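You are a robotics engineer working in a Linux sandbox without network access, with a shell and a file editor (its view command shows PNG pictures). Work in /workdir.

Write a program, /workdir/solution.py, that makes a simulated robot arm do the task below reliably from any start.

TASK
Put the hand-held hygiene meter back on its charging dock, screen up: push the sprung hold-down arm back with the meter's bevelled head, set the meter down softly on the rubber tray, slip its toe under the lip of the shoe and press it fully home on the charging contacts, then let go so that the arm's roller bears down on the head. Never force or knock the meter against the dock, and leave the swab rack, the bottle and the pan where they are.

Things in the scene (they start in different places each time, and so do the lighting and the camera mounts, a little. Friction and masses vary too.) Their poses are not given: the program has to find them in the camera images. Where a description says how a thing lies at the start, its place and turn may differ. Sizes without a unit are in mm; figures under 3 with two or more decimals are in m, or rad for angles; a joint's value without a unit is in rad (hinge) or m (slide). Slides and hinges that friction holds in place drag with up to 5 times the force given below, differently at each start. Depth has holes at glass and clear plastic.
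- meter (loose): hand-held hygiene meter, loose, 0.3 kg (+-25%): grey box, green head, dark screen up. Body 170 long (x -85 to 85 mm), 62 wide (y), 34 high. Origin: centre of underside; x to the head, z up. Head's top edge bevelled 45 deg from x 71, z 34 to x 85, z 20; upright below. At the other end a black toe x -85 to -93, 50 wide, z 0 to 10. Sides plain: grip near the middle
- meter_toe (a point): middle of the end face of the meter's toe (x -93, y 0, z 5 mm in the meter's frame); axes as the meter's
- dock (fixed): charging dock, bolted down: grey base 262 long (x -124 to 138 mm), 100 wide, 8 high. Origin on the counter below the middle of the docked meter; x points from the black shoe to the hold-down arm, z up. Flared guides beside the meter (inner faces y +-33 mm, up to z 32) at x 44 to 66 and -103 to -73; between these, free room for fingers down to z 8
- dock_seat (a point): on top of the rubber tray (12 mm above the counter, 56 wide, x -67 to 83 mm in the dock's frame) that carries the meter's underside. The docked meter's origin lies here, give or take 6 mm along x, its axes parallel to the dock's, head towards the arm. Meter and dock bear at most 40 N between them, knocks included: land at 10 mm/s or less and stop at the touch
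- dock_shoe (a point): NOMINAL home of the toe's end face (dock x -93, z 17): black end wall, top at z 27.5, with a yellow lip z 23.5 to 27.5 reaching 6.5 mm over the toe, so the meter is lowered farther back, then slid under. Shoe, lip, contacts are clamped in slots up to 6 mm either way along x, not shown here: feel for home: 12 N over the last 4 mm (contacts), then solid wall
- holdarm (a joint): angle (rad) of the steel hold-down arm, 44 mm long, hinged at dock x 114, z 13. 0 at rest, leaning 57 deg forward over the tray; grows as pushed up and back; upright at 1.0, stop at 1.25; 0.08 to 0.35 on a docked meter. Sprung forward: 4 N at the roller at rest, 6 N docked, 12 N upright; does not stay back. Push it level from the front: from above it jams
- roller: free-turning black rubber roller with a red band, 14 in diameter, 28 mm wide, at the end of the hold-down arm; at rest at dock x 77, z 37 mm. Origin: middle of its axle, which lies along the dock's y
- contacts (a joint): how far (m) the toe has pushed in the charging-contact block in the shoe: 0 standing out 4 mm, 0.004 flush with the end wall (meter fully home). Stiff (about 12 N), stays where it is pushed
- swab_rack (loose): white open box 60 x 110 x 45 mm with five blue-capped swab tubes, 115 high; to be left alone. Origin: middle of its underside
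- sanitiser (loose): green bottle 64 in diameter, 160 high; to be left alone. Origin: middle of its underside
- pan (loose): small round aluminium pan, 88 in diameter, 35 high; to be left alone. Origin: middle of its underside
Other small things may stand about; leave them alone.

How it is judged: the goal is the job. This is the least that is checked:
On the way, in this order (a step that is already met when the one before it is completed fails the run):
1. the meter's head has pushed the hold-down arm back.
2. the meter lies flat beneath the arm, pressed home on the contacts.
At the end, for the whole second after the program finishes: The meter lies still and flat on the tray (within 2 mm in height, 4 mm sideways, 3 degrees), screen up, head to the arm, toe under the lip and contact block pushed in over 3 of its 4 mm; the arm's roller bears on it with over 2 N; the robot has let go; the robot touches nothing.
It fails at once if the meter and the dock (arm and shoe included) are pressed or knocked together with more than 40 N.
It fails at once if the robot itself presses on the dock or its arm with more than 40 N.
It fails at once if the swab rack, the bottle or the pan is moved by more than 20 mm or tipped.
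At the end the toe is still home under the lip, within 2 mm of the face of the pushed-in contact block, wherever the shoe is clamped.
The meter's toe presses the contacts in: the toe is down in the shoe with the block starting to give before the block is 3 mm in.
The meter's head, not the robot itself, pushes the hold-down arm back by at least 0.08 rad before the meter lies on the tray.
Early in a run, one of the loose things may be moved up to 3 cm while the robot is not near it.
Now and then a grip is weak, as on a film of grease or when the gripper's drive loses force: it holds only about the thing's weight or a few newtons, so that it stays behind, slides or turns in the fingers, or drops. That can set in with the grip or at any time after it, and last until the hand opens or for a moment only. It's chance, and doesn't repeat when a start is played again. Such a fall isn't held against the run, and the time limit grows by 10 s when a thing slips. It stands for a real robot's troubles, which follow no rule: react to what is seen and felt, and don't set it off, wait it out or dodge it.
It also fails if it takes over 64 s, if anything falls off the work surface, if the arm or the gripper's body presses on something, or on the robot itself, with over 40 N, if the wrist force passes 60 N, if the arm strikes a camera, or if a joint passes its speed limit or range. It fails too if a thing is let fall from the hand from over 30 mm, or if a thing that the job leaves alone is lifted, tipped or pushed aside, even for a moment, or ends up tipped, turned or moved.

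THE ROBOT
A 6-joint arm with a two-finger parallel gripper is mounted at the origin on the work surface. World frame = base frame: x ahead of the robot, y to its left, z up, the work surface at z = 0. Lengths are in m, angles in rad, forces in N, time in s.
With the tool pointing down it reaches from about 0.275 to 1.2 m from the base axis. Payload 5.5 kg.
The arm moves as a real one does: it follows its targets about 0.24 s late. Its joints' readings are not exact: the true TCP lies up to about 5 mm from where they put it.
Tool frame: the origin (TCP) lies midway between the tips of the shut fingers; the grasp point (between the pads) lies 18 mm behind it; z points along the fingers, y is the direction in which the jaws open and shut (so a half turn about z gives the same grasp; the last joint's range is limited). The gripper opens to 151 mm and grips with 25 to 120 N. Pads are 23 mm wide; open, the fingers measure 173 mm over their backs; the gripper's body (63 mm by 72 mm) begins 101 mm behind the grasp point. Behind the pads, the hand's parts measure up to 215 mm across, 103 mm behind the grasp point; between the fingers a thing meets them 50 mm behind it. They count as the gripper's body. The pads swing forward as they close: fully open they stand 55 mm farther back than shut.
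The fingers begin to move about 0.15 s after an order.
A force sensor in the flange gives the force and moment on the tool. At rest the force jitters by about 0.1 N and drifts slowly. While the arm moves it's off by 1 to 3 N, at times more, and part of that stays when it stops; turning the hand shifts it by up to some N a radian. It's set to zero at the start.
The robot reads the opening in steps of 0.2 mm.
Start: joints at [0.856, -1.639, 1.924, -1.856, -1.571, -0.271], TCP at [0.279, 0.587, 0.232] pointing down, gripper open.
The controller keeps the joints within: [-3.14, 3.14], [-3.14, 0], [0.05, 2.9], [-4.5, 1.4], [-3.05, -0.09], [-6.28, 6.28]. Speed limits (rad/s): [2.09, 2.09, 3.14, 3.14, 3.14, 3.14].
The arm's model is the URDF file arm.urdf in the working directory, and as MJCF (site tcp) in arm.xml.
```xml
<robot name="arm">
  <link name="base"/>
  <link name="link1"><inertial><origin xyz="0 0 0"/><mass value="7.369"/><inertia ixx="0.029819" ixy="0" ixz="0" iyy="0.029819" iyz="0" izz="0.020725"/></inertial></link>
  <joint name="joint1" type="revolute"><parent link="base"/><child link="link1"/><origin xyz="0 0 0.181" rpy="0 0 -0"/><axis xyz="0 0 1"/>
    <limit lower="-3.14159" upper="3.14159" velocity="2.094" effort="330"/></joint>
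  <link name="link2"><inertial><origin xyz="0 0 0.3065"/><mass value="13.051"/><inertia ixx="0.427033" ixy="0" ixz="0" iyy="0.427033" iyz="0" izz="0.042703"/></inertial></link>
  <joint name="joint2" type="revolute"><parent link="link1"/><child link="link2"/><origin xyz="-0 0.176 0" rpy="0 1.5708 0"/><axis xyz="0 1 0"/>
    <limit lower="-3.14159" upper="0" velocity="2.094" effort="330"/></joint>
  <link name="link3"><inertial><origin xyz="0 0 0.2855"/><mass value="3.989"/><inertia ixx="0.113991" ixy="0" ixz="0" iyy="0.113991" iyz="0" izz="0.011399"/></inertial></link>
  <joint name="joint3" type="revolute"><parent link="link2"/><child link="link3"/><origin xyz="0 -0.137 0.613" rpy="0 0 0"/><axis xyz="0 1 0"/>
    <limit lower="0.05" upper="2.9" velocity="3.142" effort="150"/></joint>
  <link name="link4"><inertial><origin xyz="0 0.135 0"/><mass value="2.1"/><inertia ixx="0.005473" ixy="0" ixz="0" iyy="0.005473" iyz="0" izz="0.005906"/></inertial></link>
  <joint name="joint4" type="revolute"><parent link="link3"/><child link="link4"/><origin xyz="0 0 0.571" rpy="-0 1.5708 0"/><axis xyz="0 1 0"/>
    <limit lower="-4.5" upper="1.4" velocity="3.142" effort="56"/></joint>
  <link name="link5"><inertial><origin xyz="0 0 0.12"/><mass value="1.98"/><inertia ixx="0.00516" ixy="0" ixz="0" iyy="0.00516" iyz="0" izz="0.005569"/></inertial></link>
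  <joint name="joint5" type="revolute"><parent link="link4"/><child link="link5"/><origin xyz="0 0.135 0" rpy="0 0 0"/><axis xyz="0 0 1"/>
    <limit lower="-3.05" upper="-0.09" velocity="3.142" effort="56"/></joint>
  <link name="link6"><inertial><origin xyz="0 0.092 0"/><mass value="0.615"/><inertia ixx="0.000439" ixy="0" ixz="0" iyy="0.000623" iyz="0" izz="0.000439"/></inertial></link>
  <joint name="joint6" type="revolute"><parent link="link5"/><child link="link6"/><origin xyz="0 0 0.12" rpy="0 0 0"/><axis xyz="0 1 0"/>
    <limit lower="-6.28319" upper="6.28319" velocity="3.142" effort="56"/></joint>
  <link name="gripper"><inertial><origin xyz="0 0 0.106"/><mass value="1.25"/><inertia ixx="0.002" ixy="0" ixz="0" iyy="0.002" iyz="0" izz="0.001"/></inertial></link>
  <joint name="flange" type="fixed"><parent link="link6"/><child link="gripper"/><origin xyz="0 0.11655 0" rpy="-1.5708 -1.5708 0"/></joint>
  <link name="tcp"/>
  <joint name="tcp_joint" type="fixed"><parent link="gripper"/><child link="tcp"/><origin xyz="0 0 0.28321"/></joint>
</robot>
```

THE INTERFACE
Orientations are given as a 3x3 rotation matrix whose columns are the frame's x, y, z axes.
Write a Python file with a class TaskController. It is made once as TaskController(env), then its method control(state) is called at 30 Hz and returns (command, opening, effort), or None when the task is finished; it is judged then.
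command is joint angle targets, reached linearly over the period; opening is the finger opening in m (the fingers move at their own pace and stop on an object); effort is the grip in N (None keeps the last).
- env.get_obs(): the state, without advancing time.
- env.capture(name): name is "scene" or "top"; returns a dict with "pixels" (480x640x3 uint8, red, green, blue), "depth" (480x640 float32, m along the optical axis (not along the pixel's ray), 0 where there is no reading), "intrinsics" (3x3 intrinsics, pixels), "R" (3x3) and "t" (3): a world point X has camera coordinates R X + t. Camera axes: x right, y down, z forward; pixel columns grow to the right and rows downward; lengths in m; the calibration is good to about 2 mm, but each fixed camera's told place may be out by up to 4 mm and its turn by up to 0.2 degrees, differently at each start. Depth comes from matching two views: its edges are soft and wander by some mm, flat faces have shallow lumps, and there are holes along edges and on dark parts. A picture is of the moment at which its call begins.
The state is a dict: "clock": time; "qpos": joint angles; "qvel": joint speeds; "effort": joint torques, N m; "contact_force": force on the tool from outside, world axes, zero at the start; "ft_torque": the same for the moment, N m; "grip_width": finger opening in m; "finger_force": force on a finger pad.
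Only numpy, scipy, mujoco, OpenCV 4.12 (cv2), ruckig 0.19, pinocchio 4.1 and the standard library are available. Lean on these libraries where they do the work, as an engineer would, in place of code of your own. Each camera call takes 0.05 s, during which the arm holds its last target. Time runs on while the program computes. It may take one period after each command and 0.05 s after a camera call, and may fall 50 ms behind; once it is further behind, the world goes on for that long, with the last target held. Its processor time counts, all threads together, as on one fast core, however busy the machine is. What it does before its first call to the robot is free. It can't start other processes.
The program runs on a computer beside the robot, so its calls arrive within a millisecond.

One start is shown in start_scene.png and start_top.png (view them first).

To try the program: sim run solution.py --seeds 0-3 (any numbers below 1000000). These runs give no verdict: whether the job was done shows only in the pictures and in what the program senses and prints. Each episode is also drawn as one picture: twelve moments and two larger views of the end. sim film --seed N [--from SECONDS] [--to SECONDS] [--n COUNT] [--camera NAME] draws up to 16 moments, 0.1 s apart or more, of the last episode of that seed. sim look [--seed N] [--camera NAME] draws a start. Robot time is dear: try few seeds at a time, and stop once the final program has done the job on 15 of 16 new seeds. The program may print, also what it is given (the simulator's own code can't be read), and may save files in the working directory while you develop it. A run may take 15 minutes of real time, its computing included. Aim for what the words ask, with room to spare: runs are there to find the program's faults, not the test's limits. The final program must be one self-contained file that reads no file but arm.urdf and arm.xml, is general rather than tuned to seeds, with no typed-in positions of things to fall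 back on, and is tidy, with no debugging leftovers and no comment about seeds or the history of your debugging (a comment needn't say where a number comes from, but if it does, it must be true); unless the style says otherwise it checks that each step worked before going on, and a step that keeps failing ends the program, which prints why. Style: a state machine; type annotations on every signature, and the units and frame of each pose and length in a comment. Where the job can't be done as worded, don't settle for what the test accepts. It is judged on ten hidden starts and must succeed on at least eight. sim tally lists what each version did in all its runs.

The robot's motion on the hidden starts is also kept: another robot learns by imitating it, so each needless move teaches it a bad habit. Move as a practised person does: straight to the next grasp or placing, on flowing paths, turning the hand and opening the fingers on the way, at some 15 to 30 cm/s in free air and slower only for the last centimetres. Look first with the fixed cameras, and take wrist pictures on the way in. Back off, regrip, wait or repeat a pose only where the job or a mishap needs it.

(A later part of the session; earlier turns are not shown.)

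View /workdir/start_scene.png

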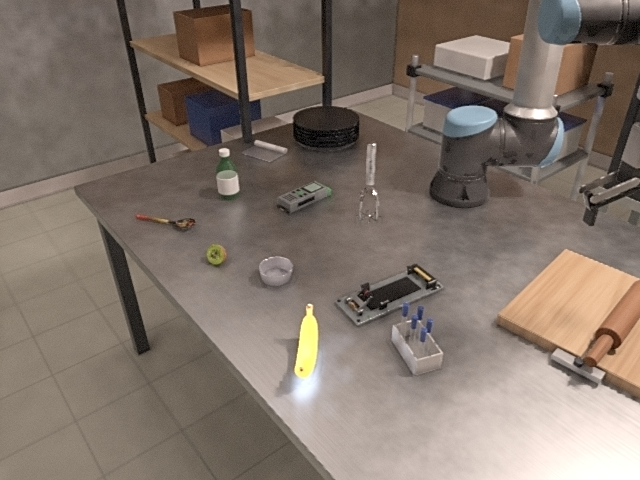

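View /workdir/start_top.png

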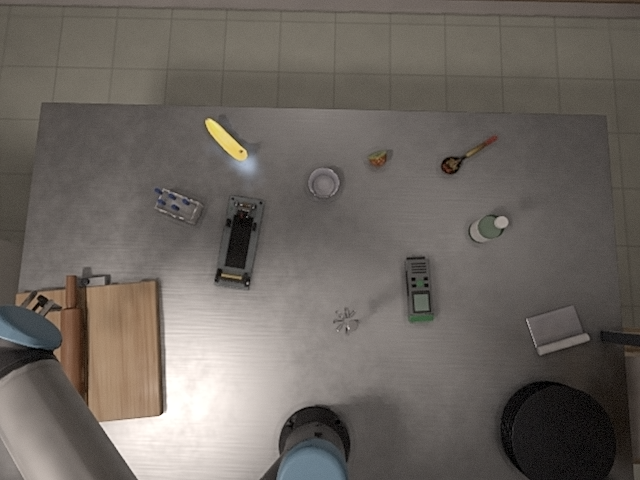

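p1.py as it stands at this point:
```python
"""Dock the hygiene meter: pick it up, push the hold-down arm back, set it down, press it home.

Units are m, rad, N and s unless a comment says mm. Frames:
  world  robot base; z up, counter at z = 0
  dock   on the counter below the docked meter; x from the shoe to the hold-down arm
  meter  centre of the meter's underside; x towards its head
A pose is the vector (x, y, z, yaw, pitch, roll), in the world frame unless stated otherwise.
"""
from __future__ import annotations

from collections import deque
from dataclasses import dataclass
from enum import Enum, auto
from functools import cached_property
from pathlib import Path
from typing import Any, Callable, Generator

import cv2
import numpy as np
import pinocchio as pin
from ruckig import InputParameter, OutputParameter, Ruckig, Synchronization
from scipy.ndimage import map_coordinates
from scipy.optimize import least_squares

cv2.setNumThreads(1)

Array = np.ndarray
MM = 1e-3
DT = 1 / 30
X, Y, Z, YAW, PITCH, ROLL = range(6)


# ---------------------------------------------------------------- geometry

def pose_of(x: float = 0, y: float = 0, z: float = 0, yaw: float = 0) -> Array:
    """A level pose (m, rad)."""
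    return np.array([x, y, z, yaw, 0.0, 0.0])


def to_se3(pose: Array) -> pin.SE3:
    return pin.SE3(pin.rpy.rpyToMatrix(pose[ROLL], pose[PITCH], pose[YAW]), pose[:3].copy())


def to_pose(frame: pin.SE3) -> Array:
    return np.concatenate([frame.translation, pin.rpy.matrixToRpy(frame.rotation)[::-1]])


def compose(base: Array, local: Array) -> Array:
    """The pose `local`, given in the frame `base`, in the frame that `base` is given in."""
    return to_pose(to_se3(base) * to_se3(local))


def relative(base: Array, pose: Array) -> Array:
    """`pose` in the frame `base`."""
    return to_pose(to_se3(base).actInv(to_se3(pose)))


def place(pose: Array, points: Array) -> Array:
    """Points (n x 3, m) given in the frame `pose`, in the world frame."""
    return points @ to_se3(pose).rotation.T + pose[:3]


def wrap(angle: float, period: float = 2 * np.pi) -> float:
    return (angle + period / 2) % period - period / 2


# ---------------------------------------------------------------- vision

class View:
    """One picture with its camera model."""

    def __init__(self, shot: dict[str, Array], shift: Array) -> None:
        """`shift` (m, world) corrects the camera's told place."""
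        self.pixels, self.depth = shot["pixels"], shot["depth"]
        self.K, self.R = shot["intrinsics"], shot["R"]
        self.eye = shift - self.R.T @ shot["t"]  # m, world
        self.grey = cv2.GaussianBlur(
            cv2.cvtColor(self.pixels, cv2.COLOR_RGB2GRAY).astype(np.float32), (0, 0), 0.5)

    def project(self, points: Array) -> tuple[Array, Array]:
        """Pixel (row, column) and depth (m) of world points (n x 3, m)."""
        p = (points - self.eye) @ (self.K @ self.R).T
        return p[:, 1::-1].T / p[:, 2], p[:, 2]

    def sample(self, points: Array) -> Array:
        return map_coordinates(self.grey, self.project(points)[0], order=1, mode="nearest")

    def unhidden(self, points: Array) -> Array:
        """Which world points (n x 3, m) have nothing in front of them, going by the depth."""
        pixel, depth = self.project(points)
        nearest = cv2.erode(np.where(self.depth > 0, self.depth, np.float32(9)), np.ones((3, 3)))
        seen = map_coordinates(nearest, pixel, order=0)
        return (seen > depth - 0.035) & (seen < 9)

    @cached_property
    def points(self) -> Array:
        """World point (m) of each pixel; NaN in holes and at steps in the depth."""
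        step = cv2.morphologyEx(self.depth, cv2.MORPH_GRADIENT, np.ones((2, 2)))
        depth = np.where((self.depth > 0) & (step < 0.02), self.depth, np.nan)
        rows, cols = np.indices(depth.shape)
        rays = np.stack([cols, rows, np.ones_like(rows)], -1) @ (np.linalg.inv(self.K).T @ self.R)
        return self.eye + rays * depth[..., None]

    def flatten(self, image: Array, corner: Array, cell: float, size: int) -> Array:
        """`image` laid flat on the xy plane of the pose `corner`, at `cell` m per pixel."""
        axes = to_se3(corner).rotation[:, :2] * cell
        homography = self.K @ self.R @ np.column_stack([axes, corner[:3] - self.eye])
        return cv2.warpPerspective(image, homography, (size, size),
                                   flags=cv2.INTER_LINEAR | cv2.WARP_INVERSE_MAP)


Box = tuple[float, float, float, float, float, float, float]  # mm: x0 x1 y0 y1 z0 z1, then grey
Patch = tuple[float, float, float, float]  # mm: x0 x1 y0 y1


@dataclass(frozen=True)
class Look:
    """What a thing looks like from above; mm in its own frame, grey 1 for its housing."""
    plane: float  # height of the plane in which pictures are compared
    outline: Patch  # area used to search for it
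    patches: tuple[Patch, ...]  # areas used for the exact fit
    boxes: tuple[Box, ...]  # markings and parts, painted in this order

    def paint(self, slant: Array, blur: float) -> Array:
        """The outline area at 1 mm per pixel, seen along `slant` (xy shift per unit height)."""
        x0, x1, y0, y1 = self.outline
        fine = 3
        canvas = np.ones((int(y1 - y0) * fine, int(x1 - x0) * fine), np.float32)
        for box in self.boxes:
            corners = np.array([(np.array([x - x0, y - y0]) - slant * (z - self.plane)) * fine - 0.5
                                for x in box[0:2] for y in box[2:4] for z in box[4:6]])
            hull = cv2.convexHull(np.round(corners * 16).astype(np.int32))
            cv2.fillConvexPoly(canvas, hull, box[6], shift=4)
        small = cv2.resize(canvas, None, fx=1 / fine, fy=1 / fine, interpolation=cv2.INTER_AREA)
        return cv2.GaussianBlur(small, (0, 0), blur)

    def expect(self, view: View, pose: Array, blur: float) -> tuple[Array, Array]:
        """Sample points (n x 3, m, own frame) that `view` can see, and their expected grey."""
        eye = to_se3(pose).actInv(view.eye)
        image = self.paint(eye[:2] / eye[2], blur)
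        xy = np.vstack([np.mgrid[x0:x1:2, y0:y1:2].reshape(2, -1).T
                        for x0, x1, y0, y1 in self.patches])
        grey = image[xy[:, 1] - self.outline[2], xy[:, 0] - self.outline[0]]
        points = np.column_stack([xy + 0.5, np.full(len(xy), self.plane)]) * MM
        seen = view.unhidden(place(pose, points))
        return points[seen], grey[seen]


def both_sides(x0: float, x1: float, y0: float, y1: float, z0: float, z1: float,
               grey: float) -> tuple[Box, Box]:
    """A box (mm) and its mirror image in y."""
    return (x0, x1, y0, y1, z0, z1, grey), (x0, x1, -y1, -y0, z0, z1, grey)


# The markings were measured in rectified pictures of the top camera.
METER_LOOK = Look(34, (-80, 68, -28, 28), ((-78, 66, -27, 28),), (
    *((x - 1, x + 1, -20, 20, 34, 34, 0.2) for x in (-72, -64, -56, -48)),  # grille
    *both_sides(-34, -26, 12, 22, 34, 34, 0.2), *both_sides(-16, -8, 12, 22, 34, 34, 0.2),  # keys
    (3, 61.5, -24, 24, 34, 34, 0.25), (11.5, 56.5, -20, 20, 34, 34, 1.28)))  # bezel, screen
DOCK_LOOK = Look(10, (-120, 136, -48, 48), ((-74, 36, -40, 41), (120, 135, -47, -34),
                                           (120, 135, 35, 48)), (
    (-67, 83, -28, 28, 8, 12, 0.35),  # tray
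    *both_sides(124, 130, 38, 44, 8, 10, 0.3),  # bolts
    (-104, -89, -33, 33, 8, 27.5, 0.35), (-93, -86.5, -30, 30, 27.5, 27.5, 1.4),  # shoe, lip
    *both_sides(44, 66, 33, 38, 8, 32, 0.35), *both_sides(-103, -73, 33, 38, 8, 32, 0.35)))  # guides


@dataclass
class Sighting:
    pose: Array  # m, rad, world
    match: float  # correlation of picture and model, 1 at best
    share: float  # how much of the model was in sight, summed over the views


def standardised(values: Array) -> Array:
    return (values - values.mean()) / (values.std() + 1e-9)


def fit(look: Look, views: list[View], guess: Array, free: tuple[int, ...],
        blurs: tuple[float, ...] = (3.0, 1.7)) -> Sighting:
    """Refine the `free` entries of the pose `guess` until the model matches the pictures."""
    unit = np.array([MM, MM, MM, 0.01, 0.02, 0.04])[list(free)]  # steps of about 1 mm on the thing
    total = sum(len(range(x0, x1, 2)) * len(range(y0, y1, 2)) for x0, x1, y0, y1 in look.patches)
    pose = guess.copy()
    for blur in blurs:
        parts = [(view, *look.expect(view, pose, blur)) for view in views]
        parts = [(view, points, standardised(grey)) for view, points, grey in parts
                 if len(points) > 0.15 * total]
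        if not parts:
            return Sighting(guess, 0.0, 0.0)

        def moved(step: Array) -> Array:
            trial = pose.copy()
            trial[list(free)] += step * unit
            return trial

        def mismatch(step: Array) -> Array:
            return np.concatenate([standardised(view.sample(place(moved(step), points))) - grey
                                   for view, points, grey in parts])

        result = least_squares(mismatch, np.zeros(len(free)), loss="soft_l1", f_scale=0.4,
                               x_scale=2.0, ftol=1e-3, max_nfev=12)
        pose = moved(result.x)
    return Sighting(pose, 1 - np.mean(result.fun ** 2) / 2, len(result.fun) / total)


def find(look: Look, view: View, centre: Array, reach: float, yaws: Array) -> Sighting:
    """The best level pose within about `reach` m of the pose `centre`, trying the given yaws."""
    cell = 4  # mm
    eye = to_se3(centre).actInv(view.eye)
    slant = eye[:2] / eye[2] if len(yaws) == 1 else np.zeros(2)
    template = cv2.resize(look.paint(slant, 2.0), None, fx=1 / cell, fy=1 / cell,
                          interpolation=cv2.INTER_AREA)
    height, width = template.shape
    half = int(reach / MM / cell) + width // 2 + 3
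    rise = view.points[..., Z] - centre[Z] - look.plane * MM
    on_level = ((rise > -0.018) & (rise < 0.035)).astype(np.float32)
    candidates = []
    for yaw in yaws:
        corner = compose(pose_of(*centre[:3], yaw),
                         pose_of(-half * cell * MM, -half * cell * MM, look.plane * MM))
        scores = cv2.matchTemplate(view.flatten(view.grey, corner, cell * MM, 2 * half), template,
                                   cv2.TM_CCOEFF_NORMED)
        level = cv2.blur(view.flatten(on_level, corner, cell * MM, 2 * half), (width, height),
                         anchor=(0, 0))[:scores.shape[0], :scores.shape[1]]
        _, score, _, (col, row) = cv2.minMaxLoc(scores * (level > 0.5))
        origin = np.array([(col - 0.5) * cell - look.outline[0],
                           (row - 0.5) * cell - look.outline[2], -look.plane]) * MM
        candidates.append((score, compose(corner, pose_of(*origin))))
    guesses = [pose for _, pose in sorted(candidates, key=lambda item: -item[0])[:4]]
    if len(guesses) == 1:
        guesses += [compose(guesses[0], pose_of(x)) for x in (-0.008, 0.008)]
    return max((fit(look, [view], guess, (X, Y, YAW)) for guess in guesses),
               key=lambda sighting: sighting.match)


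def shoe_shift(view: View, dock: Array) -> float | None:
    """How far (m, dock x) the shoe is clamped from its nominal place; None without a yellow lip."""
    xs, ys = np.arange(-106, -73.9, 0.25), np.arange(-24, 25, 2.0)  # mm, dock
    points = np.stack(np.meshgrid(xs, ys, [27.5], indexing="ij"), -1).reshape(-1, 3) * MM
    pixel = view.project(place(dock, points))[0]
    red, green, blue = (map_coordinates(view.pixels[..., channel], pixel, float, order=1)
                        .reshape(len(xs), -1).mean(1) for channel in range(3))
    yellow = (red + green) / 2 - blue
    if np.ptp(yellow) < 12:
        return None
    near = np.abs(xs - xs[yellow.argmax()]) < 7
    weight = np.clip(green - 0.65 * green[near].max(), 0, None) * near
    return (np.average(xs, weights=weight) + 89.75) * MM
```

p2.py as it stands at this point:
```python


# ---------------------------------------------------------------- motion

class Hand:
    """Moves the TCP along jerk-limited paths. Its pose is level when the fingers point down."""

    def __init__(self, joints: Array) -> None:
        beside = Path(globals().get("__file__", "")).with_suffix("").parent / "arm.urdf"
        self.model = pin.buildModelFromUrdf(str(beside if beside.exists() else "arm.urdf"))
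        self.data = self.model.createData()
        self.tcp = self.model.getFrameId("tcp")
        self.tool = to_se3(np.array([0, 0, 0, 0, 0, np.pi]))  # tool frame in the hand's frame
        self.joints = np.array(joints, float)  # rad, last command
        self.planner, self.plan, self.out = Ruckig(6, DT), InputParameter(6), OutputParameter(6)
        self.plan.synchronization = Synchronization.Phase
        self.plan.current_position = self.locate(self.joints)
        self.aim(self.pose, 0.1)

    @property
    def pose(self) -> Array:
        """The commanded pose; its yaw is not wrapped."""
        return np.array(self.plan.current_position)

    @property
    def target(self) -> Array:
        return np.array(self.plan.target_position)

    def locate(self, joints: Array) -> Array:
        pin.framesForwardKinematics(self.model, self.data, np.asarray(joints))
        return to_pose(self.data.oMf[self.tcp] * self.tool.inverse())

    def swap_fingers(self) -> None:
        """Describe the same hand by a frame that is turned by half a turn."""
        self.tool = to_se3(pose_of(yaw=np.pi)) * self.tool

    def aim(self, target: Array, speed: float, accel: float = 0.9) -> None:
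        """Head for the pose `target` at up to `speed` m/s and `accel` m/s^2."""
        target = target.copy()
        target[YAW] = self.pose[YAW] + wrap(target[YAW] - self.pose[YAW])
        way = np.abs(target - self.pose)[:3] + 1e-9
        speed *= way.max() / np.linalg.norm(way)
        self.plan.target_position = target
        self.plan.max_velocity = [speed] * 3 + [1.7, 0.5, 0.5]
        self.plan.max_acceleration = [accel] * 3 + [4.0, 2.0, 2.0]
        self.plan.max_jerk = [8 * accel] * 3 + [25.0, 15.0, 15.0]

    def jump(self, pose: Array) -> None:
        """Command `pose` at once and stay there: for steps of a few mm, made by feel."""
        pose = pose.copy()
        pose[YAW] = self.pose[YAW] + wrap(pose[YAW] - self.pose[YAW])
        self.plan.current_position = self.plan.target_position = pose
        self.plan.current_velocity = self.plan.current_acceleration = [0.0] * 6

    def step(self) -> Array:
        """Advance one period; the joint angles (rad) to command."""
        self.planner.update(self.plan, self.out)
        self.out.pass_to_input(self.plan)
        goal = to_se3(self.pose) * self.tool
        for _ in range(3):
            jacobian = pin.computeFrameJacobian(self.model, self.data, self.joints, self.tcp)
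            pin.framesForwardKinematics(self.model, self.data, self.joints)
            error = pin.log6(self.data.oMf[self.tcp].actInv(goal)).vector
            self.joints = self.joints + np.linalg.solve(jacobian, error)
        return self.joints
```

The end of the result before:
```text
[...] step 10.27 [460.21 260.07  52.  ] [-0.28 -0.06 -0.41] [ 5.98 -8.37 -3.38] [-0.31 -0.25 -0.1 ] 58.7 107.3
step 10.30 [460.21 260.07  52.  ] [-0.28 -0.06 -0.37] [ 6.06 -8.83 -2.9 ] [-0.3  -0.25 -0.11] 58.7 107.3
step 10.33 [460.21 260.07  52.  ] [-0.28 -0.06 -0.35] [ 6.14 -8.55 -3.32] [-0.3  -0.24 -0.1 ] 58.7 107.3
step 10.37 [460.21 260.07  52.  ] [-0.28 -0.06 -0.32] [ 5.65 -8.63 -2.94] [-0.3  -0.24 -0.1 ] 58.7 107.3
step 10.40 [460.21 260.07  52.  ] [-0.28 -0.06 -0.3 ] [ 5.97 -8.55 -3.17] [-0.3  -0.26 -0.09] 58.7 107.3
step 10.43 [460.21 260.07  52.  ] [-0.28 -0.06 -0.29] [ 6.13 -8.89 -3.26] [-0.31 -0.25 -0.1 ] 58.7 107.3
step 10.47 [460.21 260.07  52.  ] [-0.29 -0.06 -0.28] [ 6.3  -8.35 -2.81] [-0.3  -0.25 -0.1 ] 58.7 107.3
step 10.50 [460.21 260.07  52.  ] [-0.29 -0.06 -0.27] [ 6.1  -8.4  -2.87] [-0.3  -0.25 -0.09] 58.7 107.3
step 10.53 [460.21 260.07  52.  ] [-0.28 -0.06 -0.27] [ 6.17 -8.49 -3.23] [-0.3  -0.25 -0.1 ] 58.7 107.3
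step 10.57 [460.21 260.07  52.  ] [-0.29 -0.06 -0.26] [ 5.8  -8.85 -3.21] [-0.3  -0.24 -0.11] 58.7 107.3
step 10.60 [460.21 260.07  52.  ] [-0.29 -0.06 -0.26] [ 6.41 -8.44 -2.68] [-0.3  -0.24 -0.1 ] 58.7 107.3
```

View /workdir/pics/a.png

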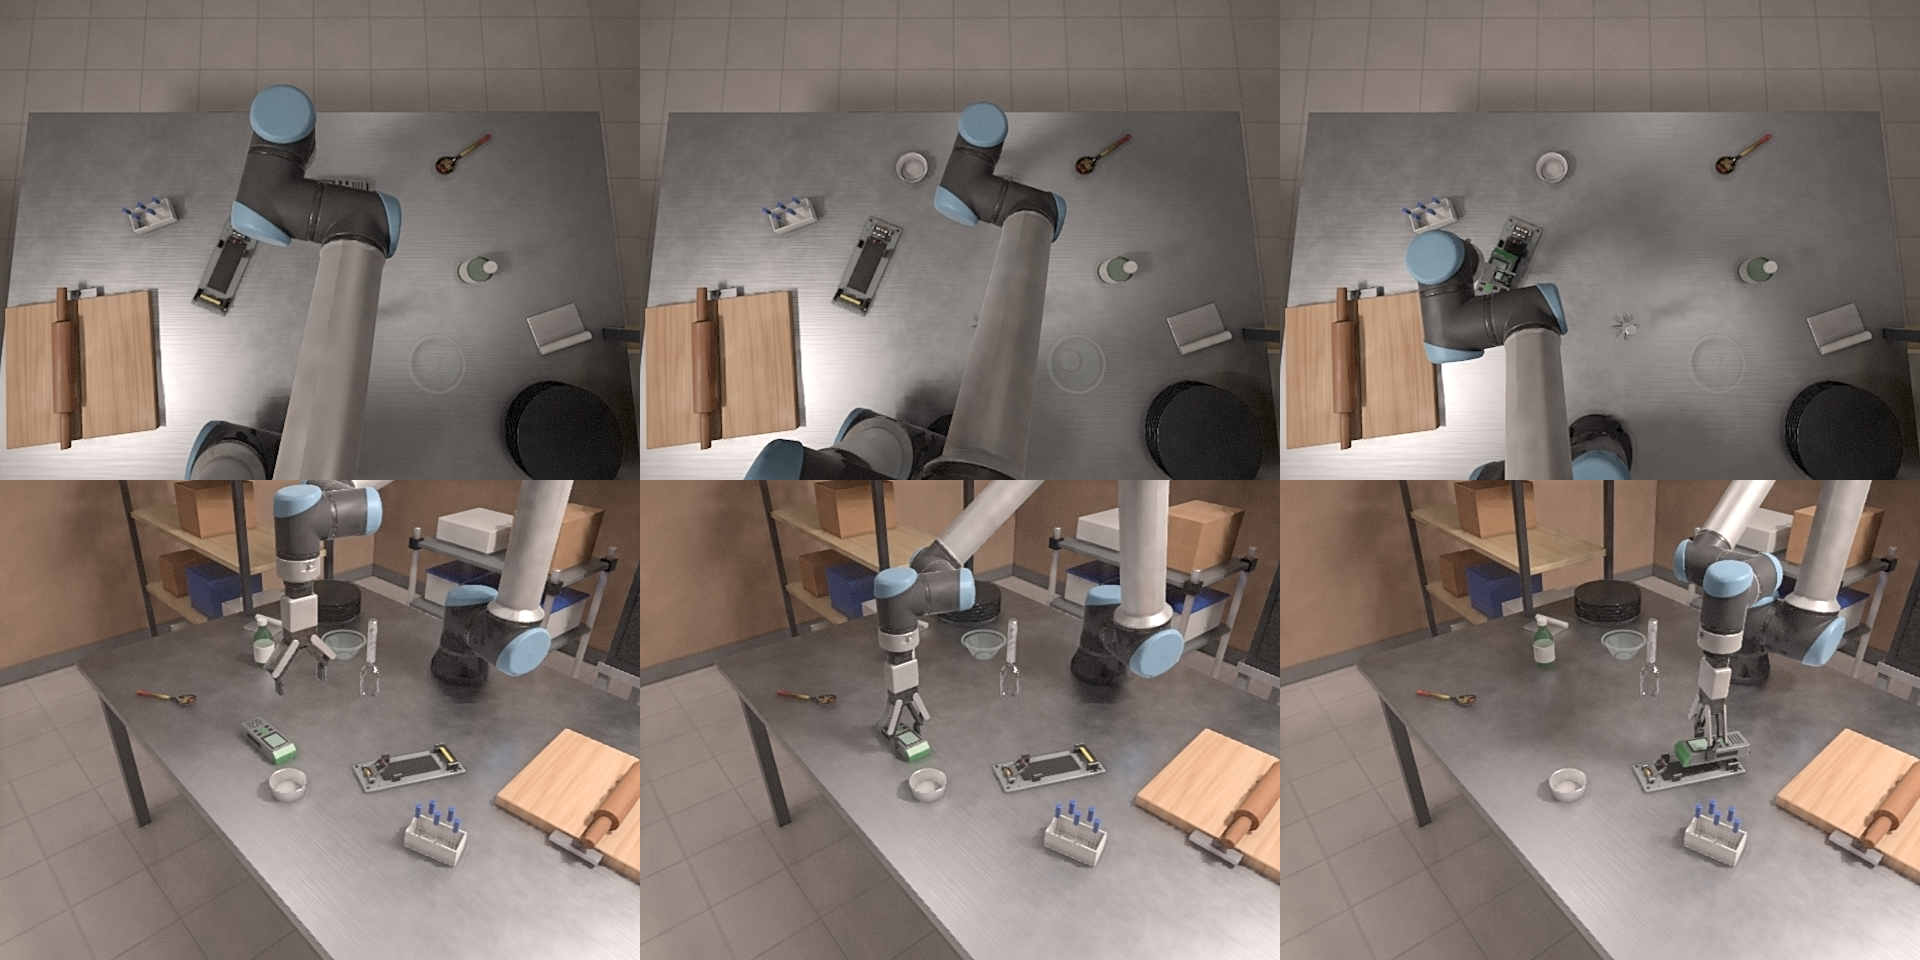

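```bash
cd /workdir; sim film --seed 1 --from 2.0 --to 3.1 --n 12; cat > t3.py <<'E'
from p1 import *
import pickle,time
np.set_printoptions(precision=2,suppress=True,linewidth=200)
S=np.array([1e3,1e3,1e3,57.3,57.3,57.3])
D=pickle.load(open('data/x_488.pkl','rb'));d=D['d'];z=np.zeros(3)
sd=find(DOCK_LOOK,View(D['shots']['start'][1],z),d,.016,[d[3]]);sh=d[:3]-sd.pose[:3]
t,s,h=D['shots']['hover'];V=[View(t,z),View(s,sh)]
g=compose(h,pose_of(z=-.005));print(relative(d,g)*S)
for vs,fr in((V[:1],(0,1,3)),(V[1:],(0,1,3)),(V[1:],(0,1)),(V,(0,1,2,3)),(V,(0,1,2,3,4)),(V[1:],(0,1,3,4))):
    t0=time.process_time();r=fit(METER_LOOK,vs,g,fr,(5,3,1.7));print(relative(d,r.pose)*S,r.match,r.share,time.process_time()-t0)
ims=[]
for v in V:
    im=cv2.resize(v.pixels[...,::-1],None,fx=8,fy=8,interpolation=2);p,_=METER_LOOK.expect(v,r.pose,2);px=v.project(place(r.pose,p))[0]*8+3.5
    for a,b in px.T: im[int(a),int(b)]=(0,0,255)
    c=(v.project(r.pose[None,:3])[0][:,0]*8).astype(int);ims.append(im[c[0]-450:c[0]+350,c[1]-450:c[1]+450])
cv2.imwrite('pics/a.png',np.hstack(ims))
E
python3 t3.py
```

View /workdir/pics/a.png

```text
picture: /workdir/pics/part_0_1.png
[-30.24  -0.17  44.84   0.     0.03  -0.02]
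[-31.34  -1.42  44.84  -9.77   0.03  -0.02] 0.062223196 0.40674603174603174 0.03755527400000003
[-46.69   3.25  44.84  -1.58   0.03  -0.02] 0.7801987 0.6502976190476191 0.04150306599999998
[-46.59   2.67  44.84   0.     0.03  -0.02] 0.76369786 0.6473214285714286 0.03203986600000008
[-46.82   3.81  45.14  -1.25   0.03  -0.02] 0.76867884 0.9573412698412699 0.08641451
[-46.23   3.58  44.99  -0.03  -1.18  -0.02] 0.7815392 0.9360119047619048 0.10993153700000002
[-46.07   3.12  44.84  -0.18  -0.96  -0.02] 0.7833933 0.6309523809523809 0.054226672999999836
```

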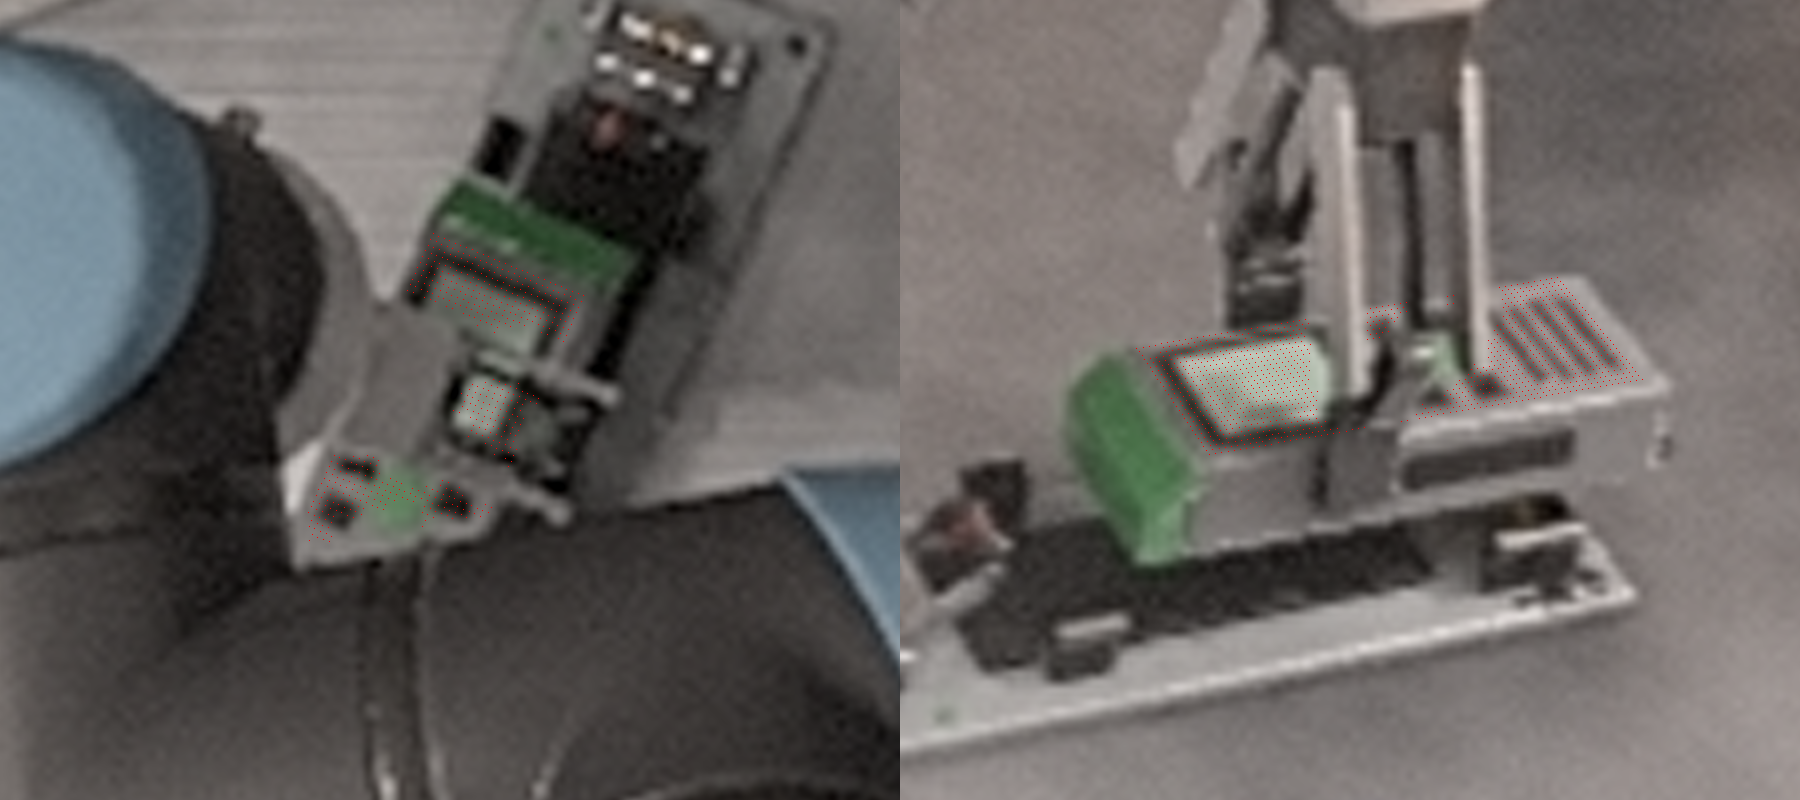

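View /workdir/pics/part_0_1.png

```bash
cd /workdir; cat >> t3.py <<'E'
m=D['m']
for n in('start','above','grasp'):
    t,s,h=D['shots'][n];r=find(METER_LOOK,View(s,sh),m,.04,[m[3]]);print(n,relative(m,r.pose)*S,r.match,r.share)
print(sh)
E
python3 t3.py | tail -4
```

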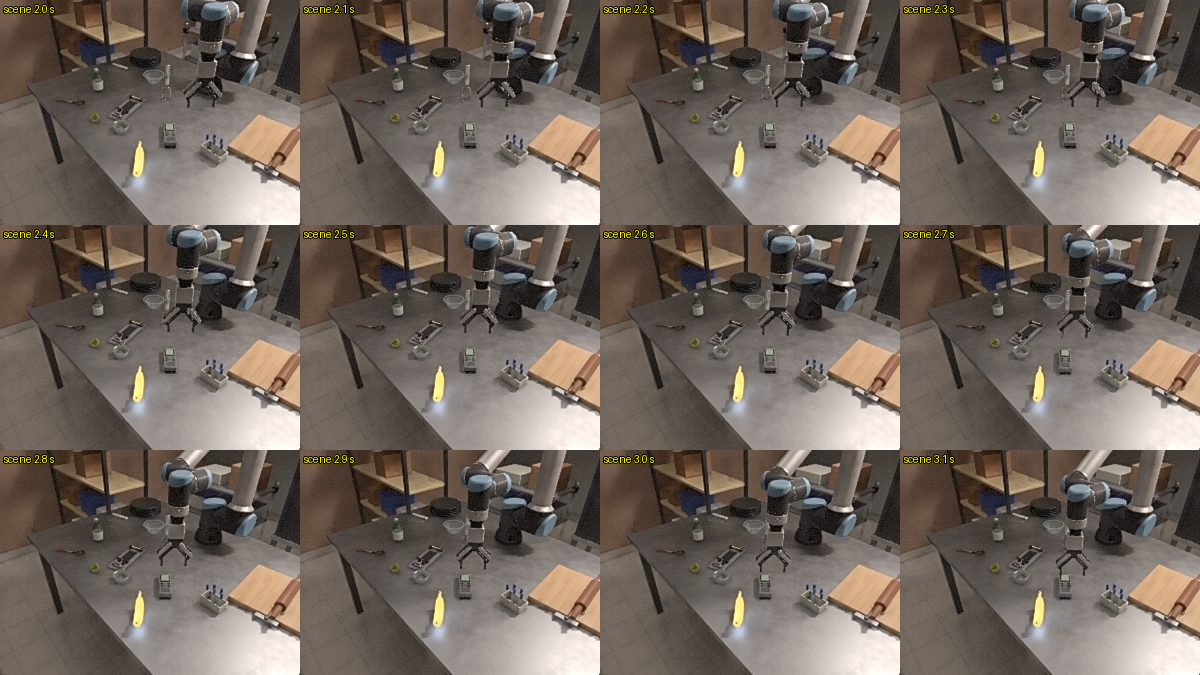

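```text
start [-1.33 -1.01  0.    0.5  -0.    0.  ] 0.9086453 1.0
above [-1.4  -0.98  0.    0.54 -0.    0.  ] 0.89658517 1.0
grasp [-18.91  -6.18   0.    -2.82   0.     0.  ] 0.80962884 0.6235119047619048
[0.01 0.   0.  ]
```

```bash
cd /workdir; sim film --seed 0 --from 3.2 --to 4.3 --n 12; python3 -c "
import pickle
D=pickle.load(open('data/x_488.pkl','rb'))
for t,st,c,a in D['log']:
    if 3.2<st['clock']<4.4: print('%.2f'%st['clock'],((a-D['m'])[:3]*1e3).round())
"
```

View /workdir/pics/part_0_0.png

```text
picture: /workdir/pics/part_1_0.png
3.23 [-73. 114. 181.]
3.27 [-68. 105. 180.]
3.30 [-62.  97. 180.]
3.43 [-43.  67. 177.]
3.47 [-39.  61. 176.]
3.50 [-36.  56. 176.]
3.53 [-32.  50. 175.]
3.57 [-29.  45. 174.]
3.60 [-25.  39. 173.]
3.63 [-22.  34. 172.]
3.67 [-19.  29. 171.]
3.70 [-16.  24. 168.]
3.73 [-14.  20. 166.]
3.77 [-12.  16. 162.]
3.80 [-10.  13. 159.]
3.83 [ -9.  10. 154.]
3.87 [ -8.   8. 149.]
3.90 [ -7.   6. 144.]
3.93 [ -6.   5. 139.]
3.97 [ -6.   4. 133.]
4.00 [ -5.   3. 127.]
4.03 [ -5.   2. 121.]
4.07 [ -4.   2. 115.]
4.10 [ -4.   1. 109.]
4.13 [ -4.   1. 103.]
4.17 [-3.  1. 97.]
4.20 [-3.  0. 90.]
4.23 [-3.  0. 84.]
4.27 [-3.  0. 78.]
4.30 [-2.  0. 71.]
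4.33 [-2.  0. 65.]
4.37 [-2. -0. 59.]
```

```text
The path /workdir/pics/part_0_0.png does not exist. Please provide a valid path.
```

View /workdir/pics/part_1_0.png

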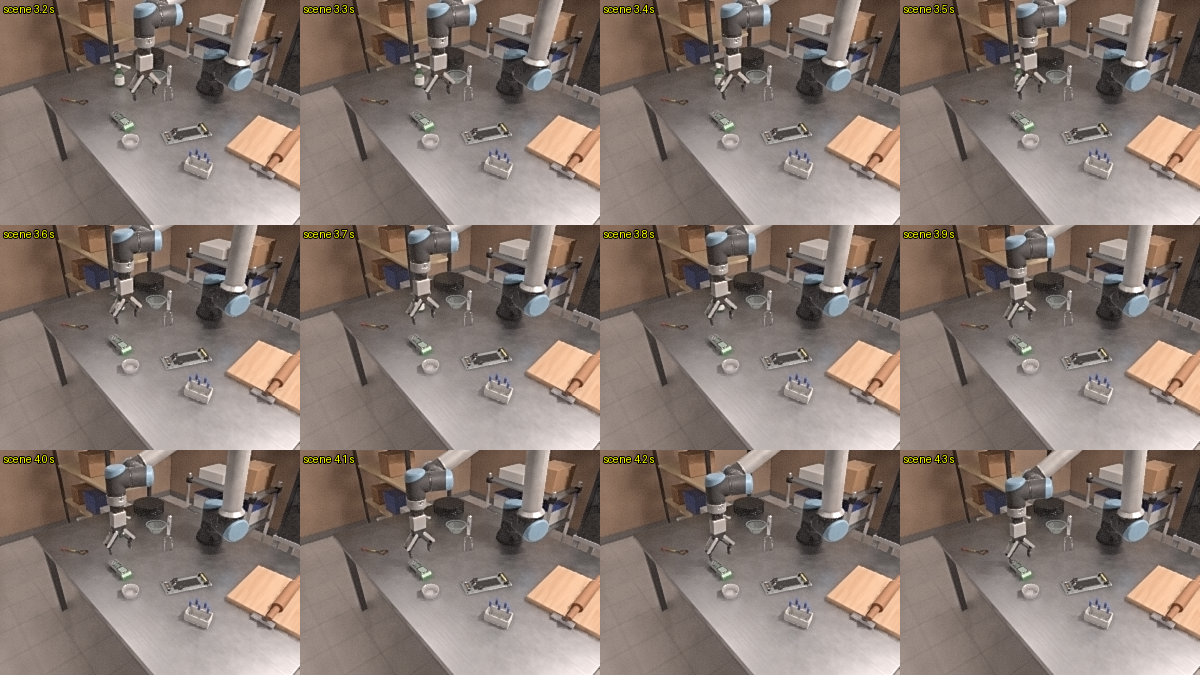

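```bash
cd /workdir; python3 - <<'E'
s=open('p1.py').read()
s=s.replace("slant = eye[:2] / eye[2] if len(yaws) == 1 else np.zeros(2)\n    template = cv2.resize(look.paint(slant, 2.0)","template = cv2.resize(look.paint(eye[:2] / eye[2], 2.0)")
s=s.replace('''        nearest = cv2.erode(np.where(self.depth > 0, self.depth, np.float32(9)), np.ones((3, 3)))
        seen = map_coordinates(nearest, pixel, order=0)
        return (seen > depth - 0.035) & (seen < 9)''','''        gap = map_coordinates(self.nearest, pixel, order=0) - depth
        clear = gap > -0.04
        return clear & (gap > min(np.median(gap[clear]), 0.01) - 0.012) if clear.any() else clear''')
s=s.replace('''
    def project(''','''        filled = np.where(self.depth > 0, self.depth, cv2.medianBlur(self.depth, 3))
        self.nearest = cv2.erode(filled, np.ones((3, 3)))  # m, least depth around each pixel

    def project(''')
open('p1.py','w').write(s)
E
cat > p3.py <<'E'


# ---------------------------------------------------------------- the job

# Hand (m, N)
APPROACH_OPENING, RELEASE_OPENING, CLOSED_OPENING = 0.108, 0.085, 0.040
HELD_WIDTHS = (0.054, 0.067)  # opening with the meter between the pads
FIRM_GRIP, LIGHT_GRIP = 100.0, 25.0
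GRASP = pose_of(z=0.004)  # hand in the meter frame
PAD_CENTRE = pose_of(z=0.022)  # hand frame
FREE_SPEED = 0.28  # m/s

# Places of the meter's origin (m, dock frame)
HOVER = pose_of(-0.030, z=0.060)  # clear of everything on the dock
PUSH_START = pose_of(-0.023, z=0.033)  # above shoe and guides, head level with the roller
ROLLER_X = -0.015  # the head meets the roller
LOWER_X = 0.0065 + 0.004  # from home: the toe clears the lip with some room
TRAY_Z = 0.012

MAX_MISHAPS = 5


class State(Enum):
    SURVEY = auto()  # find dock, meter and obstacles
    REACH = auto()  # bring the open fingers around the meter
    GRASP = auto()
    CARRY = auto()
    ALIGN = auto()  # measure the held meter against the dock
    PUSH = auto()  # push the hold-down arm back with the head
    LOWER = auto()  # set the meter on the tray
    PRESS = auto()  # slide the toe under the lip and home
    RELEASE = auto()
    VERIFY = auto()
    SET_ASIDE = auto()  # after a slip in the air: back to the counter
    SET_DOWN = auto()  # rest the meter on what is below it and let go
    RELOCATE = auto()  # find the meter again
    DONE = auto()


class Mishap(Exception):
    """A step did not work; the job goes on in the state `then`."""

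    def __init__(self, reason: str, then: State) -> None:
        super().__init__(reason)
        self.then = then


Motion = Generator[None, None, None]  # yields once per control period
Step = Generator[None, None, State]  # the same, and returns the next state


class TaskController:
    def __init__(self, env: Any) -> None:
        self.env = env
        self.obs = env.get_obs()
        self.hand = Hand(self.obs["qpos"])
        self.home = self.hand.pose  # where the arm is out of the cameras' way
        self.opening, self.effort = float(self.obs["grip_width"]), FIRM_GRIP
        self.holding = False
        self.forces: deque[Array] = deque(maxlen=8)  # N, world, latest readings
        self.zero = np.zeros(3)  # N, world, reading without contact
        self.shifts = {"top": np.zeros(3), "scene": np.zeros(3)}  # m, world, camera corrections
        self.dock = self.meter = self.pick_place = pose_of()  # set by the survey
        self.held = pose_of()  # meter in the hand frame
        self.home_x = 0.0  # m, dock frame: origin of the docked meter
        self.obstacles = np.zeros((0, 3))  # m, world
        self.state = State.SURVEY
        self.machine = self.run()

    def control(self, state: dict[str, Any]) -> tuple[Array, float, float] | None:
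        self.obs = state
        self.forces.append(np.asarray(state["contact_force"]))
        try:
            next(self.machine)
        except StopIteration:
            return None
        return self.hand.step(), self.opening, self.effort

    def run(self) -> Motion:
        mishaps = 0
        while self.state is not State.DONE:
            try:
                self.state = yield from getattr(self, self.state.name.lower())()
            except Mishap as mishap:
                print(f"{self.obs['clock']:.1f} s, {self.state.name}: {mishap}")
                mishaps += 1
                if mishaps > MAX_MISHAPS:
                    print("Giving up: too many steps failed.")
                    return
                self.state = mishap.then

    # ------------------------------------------------------------ senses

    def view(self, camera: str) -> View:
        return View(self.env.capture(camera), self.shifts[camera])

    def actual(self) -> Array:
        """The hand's pose by the joint readings."""
        return self.hand.locate(self.obs["qpos"])

    def in_dock(self) -> Array:
        """The held meter's pose in the dock frame."""
        return relative(self.dock, compose(self.actual(), self.held))

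    def hand_for(self, meter: Array) -> Array:
        """The hand's pose that puts the held meter at `meter` (dock frame)."""
        return compose(compose(self.dock, meter), relative(self.held, pose_of()))

    def force(self, samples: int = 2) -> Array:
        """Force on the hand (N, dock axes)."""
        return (np.mean(list(self.forces)[-samples:], 0) - self.zero) @ to_se3(self.dock).rotation

    def tare(self) -> None:
        self.zero = np.mean(self.forces, 0)

    def clear_height(self, start: Array, goal: Array) -> float:
        """Height (m) at which hand and meter pass over everything between two poses."""
        height = HOVER[Z] + GRASP[Z]
        way = goal - start
        way[YAW] = wrap(way[YAW])
        for share in np.linspace(0, 1, 20):
            at = start + share * way
            x, y, z = np.abs((self.obstacles - [at[X], at[Y], 0])
                             @ to_se3(pose_of(yaw=at[YAW])).rotation).T
            for half_x, half_y, rise in ((0.125, 0.09, 0.0), (0.07, 0.14, 0.07)):  # meter, knuckles
                tops = z[(x < half_x) & (y < half_y)]
                if len(tops) > 4:
                    height = max(height, np.partition(tops, -4)[-4] + 0.025 - rise)
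        return height

    # ------------------------------------------------------------ moves

    def tick(self) -> Motion:
        yield
        if self.holding and self.obs["grip_width"] < HELD_WIDTHS[0]:
            self.holding = False
            raise Mishap("the meter has left the fingers", State.RELOCATE)

    def until(self, done: Callable[[], bool], limit: float = 8.0) -> Motion:
        """Let the current move run until `done`, for at most `limit` s."""
        for _ in range(round(limit / DT)):
            if done():
                return
            yield from self.tick()

    def left(self) -> float:
        """Way (m) the command has still to go; turns count as the way of the meter's ends."""
        return float(np.linalg.norm((self.hand.target - self.hand.pose) * [1, 1, 1, 0.1, 0.1, 0.1]))

    def lag(self) -> float:
        """Distance (m) of the hand from its target."""
        return float(np.linalg.norm((self.hand.target - self.actual())[:3]))

    def move(self, target: Array, speed: float, blend: float = 1e-5) -> Motion:
        """Move the hand towards `target` until the command is within `blend` m of it."""
        self.hand.aim(target, speed)
        yield from self.until(lambda: self.left() < blend)

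    def halt(self, axis: int) -> None:
        """Drop the lead that the command has over the hand along one axis of the dock."""
        pose = relative(self.dock, self.hand.pose)
        pose[axis] = relative(self.dock, self.actual())[axis]
        self.hand.jump(compose(self.dock, pose))

    def creep(self, velocity: Array) -> Motion:
        """Move for one period at `velocity` (m/s, dock axes)."""
        pose = self.hand.pose
        pose[:3] += to_se3(self.dock).rotation @ velocity * DT
        self.hand.jump(pose)
        yield from self.tick()

    def open_fingers(self, opening: float) -> Motion:
        self.holding, self.opening = False, opening
        yield from self.until(lambda: self.obs["grip_width"] > opening - 0.008, 1.5)

    # ------------------------------------------------------------ states

    def survey(self) -> Step:
        yield
        self.shifts = {camera: np.zeros(3) for camera in self.shifts}
        top, scene = self.view("top"), self.view("scene")
        middle = pose_of(*(top.eye - top.R[2] * top.eye[Z] / top.R[2, Z]))
        dock = find(DOCK_LOOK, top, middle, 0.55, ALL_YAWS)
        shift = shoe_shift(top, dock.pose)
        if dock.match < 0.8 or shift is None:
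            raise Mishap("cannot find the dock", State.SURVEY)
        meter = find(METER_LOOK, top, middle, 0.55, ALL_YAWS)
        if meter.match < 0.7:
            raise Mishap("cannot find the meter", State.SURVEY)
        aslant = find(DOCK_LOOK, scene, dock.pose, 0.016, dock.pose[[YAW]])
        if aslant.match < 0.7:
            raise Mishap("cannot find the dock in the scene camera", State.SURVEY)

        # Make the cameras agree on the dock, trusting the one that looks straight down more.
        gap = (aslant.pose - dock.pose)[:3]
        self.shifts = {"top": 0.3 * gap, "scene": -0.7 * gap}
        self.dock, self.meter = dock.pose + pose_of(*0.3 * gap), meter.pose + pose_of(*0.3 * gap)
        self.home_x = shift

        points = np.vstack([view.points.reshape(-1, 3) + self.shifts[camera]
                            for camera, view in (("top", top), ("scene", scene))])
        points = points[(points[:, Z] > 0.025) & (points[:, Z] < self.home[Z] + 0.02)]
        radius = np.hypot(points[:, X], points[:, Y])
        points = points[(radius > 0.29) & (radius < 1.1)]
        local = np.abs((points - self.meter[:3]) @ to_se3(self.meter).rotation)
        points = points[(local > [0.105, 0.045, 0.06]).any(1)]
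        self.obstacles = points[np.unique(np.round(points / 0.006) @ [1e6, 1e3, 1],
                                          return_index=True)[1]]
        return State.REACH

    def reach(self) -> Step:
        if abs(wrap(self.meter[YAW] - self.hand.pose[YAW])) > np.pi / 2:
            self.hand.swap_fingers()
        self.opening, self.effort = APPROACH_OPENING, FIRM_GRIP
        above = compose(self.meter, GRASP)
        above[Z] = max(self.clear_height(self.hand.pose, above), above[Z] + 0.10)
        yield from self.move(above, FREE_SPEED, 0.03)

        # The meter may have been moved meanwhile: look again when the fingers are nearly there.
        self.hand.aim(compose(self.meter, pose_of(z=0.04)), 0.18)
        yield from self.until(lambda: self.actual()[Z] < self.meter[Z] + 0.105)
        seen = self.look_again()
        if seen is None:
            raise Mishap("lost sight of the meter", State.RELOCATE)
        self.meter = seen
        yield from self.move(compose(self.meter, pose_of(z=0.035)), 0.18, 0.008)
        self.hand.aim(compose(self.meter, GRASP), 0.08)
        yield from self.until(lambda: self.lag() < 0.004)
        return State.GRASP

    def look_again(self) -> Array | None:
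        """The pose of the meter that lies at or near `self.meter`."""
        for camera in ("scene", "top"):
            view = self.view(camera)
            seen = fit(METER_LOOK, [view], self.meter, (X, Y, YAW), (2.5,))
            if seen.match > 0.8 and np.linalg.norm((seen.pose - self.meter)[:2]) < 0.005:
                return self.meter
            seen = find(METER_LOOK, view, self.meter, 0.04,
                        self.meter[YAW] + np.radians(np.arange(-24, 25, 6)))
            if seen.match > 0.7:
                return seen.pose
        return None

    def grasp(self) -> Step:
        self.opening = CLOSED_OPENING
        yield from self.until(lambda: self.obs["finger_force"] > 0.6 * self.effort
                              or self.obs["grip_width"] < HELD_WIDTHS[1] - 0.004, 1.5)
        yield from self.until(lambda: False, 0.15)
        if not HELD_WIDTHS[0] < self.obs["grip_width"] < HELD_WIDTHS[1]:
            raise Mishap("the fingers did not close on the meter", State.RELOCATE)
        self.holding = True
        self.held = relative(self.actual(), self.meter)
        self.held[[Y, YAW, ROLL]] = 0  # the pads centre and square the meter
        self.pick_place = self.hand.pose
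        return State.CARRY

    def carry(self) -> Step:
        start, goal = self.hand.pose, self.hand_for(HOVER)
        height = self.clear_height(start, goal)
        yield from self.move(pose_of(*start[:2], height, start[YAW]), 0.2, 0.025)
        yield from self.move(pose_of(*goal[:2], height, goal[YAW]), FREE_SPEED, 0.02)
        yield from self.move(goal, 0.15)
        yield from self.until(lambda: self.lag() < 0.0015, 1.0)
        return State.ALIGN

    def measure_held(self) -> Sighting:
        hand = self.actual()
        views = [self.view("scene"), self.view("top")]
        guess = compose(hand, self.held)
        tries = [fit(METER_LOOK, views[:1], compose(guess, pose_of(x, y)), (X, Y), (4.0,))
                 for x, y in ((0, 0), (0.009, 0), (-0.009, 0))]
        best = max(tries, key=lambda s: s.match)
        return fit(METER_LOOK, views, best.pose, (X, Y, PITCH))

    def align(self) -> Step:
        yield from self.until(lambda: False, 0.2)
        self.tare()
        seen = self.measure_held()
        if seen.match < 0.6:
            raise Mishap("the meter is not where it was gripped", State.DONE)
        seen.pose[PITCH] = 0
        self.held = relative(self.actual(), seen.pose)
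        return State.PUSH

    def push(self) -> Step:
        yield from self.move(self.hand_for(PUSH_START), 0.08, 0.001)
        yield from self.until(lambda: self.lag() < 0.003, 1.0)
        yield from self.move(self.hand_for(pose_of(self.home_x + LOWER_X, z=PUSH_START[Z])), 0.025)
        yield from self.until(lambda: False, 0.4)
        self.measure_held()
        return State.LOWER

    def lower(self) -> Step:
        least = self.force(8)[Z]
        while self.in_dock()[Z] > TRAY_Z - 0.006:
            least = min(least, self.force(6)[Z])
            if self.force()[Z] - least > 7:
                break
            side = self.force(4)[Y]
            speed = 0.009 if self.in_dock()[Z] > TRAY_Z + 0.005 else 0.005
            yield from self.creep(np.array([0, 0.0005 * (side - np.clip(side, -2, 2)), -speed]))
        self.halt(Z)
        yield from self.until(lambda: False, 0.6)
        self.measure_held()
        return State.PRESS

    def press(self) -> Step:
        while self.in_dock()[X] > self.home_x - 0.008 and self.force()[X] < 17:
            yield from self.creep(np.array([-0.005, 0, 0]))
        self.halt(X)
        yield from self.until(lambda: False, 0.4)
        return State.RELEASE

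    def release(self) -> Step:
        yield from self.open_fingers(RELEASE_OPENING)
        yield from self.move(self.hand.pose + pose_of(z=0.09), 0.2)
        yield from self.until(lambda: self.lag() < 0.01, 1.0)
        return State.VERIFY

    def verify(self) -> Step:
        yield
        for c in ("scene", "top"):
            fit(METER_LOOK, [self.view(c)], compose(self.dock, pose_of(self.home_x, z=TRAY_Z)), (X, Y, YAW))
        return State.DONE


ALL_YAWS = np.radians(np.arange(0, 360, 8))
E
python3 - <<'E'
s=open('/workdir/p2.py').read()
s=s.replace('''* self.tool

    def aim''','''* self.tool
        self.jump(compose(self.pose, pose_of(yaw=np.pi)))

    def aim''',1)
open('/workdir/p2.py','w').write(s)
E
cat > dbg.py <<'E'


import pickle
np.set_printoptions(precision=2,suppress=True,linewidth=200)
_S=np.array([1e3,1e3,1e3,57.3,57.3,57.3]);_Base=TaskController;_fit=fit;_me=[None]
def fit(look,views,guess,free,*a,**k):
    r=_fit(look,views,guess,free,*a,**k);s=_me[0]
    if s.state is not State.SURVEY: s.fits.append((s.obs['clock'],s.state.name,len(views),free,relative(s.dock,guess)*_S,relative(s.dock,r.pose)*_S,r.match,r.share))
    return r
class _Env:
    def __init__(s,e,o): s.e=e;s.o=o
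    def get_obs(s): return s.e.get_obs()
    def capture(s,n):
        c=s.e.capture(n);o=s.o;o.shots.append((o.obs['clock'],o.state.name,n,c,o.actual(),o.held.copy()));return c
class TaskController(_Base):
    def __init__(s,env):
        _me[0]=s;s.log=[];s.shots=[];s.fits=[];s.last=None;s.f=None;super().__init__(_Env(env,s));s.nshot=0
    def control(s,st):
        r=super().control(st)
        if s.state is not s.last: print('%s %.1f'%(s.state.name,st['clock']),end='; ');s.last=s.state
        if s.state is not State.SURVEY:
            if s.f is None:
                n='/workdir/data/r_%d_%d.pkl'%(round(s.dock[0]*1e3),round(s.dock[1]*1e3));s.f=open(n,'wb');print(n,'home_x %.1f'%(s.home_x*1e3))
                pickle.dump(('meta',dict(dock=s.dock,shifts=s.shifts,home_x=s.home_x,meter=s.meter,obst=s.obstacles)),s.f)
            pickle.dump(('log',(s.state.name,st,s.hand.pose,s.actual(),s.held.copy(),s.zero.copy())),s.f)
            while s.shots: pickle.dump(('shot',s.shots.pop(0)),s.f)
            while s.fits: pickle.dump(('fit',s.fits.pop(0)),s.f)
            s.f.flush()
        return r
E
cat > an.py <<'E'
import pickle,sys
from p1 import *
np.set_printoptions(precision=2,suppress=True,linewidth=200)
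S=np.array([1e3,1e3,1e3,57.3,57.3,57.3])
def rd(n):
    D={'log':[],'shot':[],'fit':[],'meta':[]};f=open(n,'rb')
    while 1:
        try:k,v=pickle.load(f)
        except Exception:break
        D[k].append(v)
    D['meta']=D['meta'][0];return D
def table(D):
    d=D['meta']['dock'];R=to_se3(d).rotation;rows=[];t0=None;z0=None
    for s,st,c,a,h,z in D['log']:
        if z0 is None or (z!=z0).any(): z0=z;t0=st['ft_torque'];f0=z
        F=(st['contact_force']-z);T=st['ft_torque']-t0-np.cross([0,0,-.262],F)
        rows.append((s,st['clock'],relative(d,compose(c,h))*S,relative(d,compose(a,h))*S,F@R,T@R,st['grip_width']*1e3,st['finger_force']))
    return rows
if __name__=='__main__':
    D=rd(sys.argv[1])
    for f in D['fit']: print('%.1f'%f[0],*f[1:6],'%.2f %.2f'%f[6:])
    if len(sys.argv)>2:
        for i,r in enumerate(table(D)):
            if r[0] in sys.argv[2].split(',') and i%int(sys.argv[3])==0: print(r[0],'%.2f'%r[1],r[2][:3],r[3][:5],r[4],r[5],'%.1f %.0f'%r[6:])
E
cat p1.py p2.py p3.py dbg.py > dev.py; sim run dev.py --seeds 0-1
```

```text
seed 0: ran (20.25 s, 0.73 s of it while the program computed)
  peaks (forces smoothed over 0.04 s; joint_speed as a share of its limit): {'wrist_N': 34.8, 'joint_speed': 0.59}
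  printed:
    SURVEY 0.0; REACH 0.0; /workdir/data/r_484_248.pkl home_x -5.1
    GRASP 5.2; CARRY 5.8; ALIGN 8.5; PUSH 8.7; LOWER 11.2; PRESS 14.4; RELEASE 17.6; VERIFY 18.8; DONE 18.9; 
seed 1: ran (19.92 s, 0.77 s of it while the program computed)
  peaks (forces smoothed over 0.04 s; joint_speed as a share of its limit): {'wrist_N': 29.66, 'joint_speed': 0.66}
  printed:
    SURVEY 0.0; REACH 0.0; /workdir/data/r_572_-152.pkl home_x -2.7
    GRASP 4.2; CARRY 4.8; ALIGN 7.8; PUSH 8.0; LOWER 10.5; PRESS 13.8; RELEASE 17.3; VERIFY 18.5; DONE 18.5; 
seed 0 drawn, picture: /workdir/pics/film_12_0.png
seed 1 drawn, picture: /workdir/pics/film_12_1.png
2 run
```

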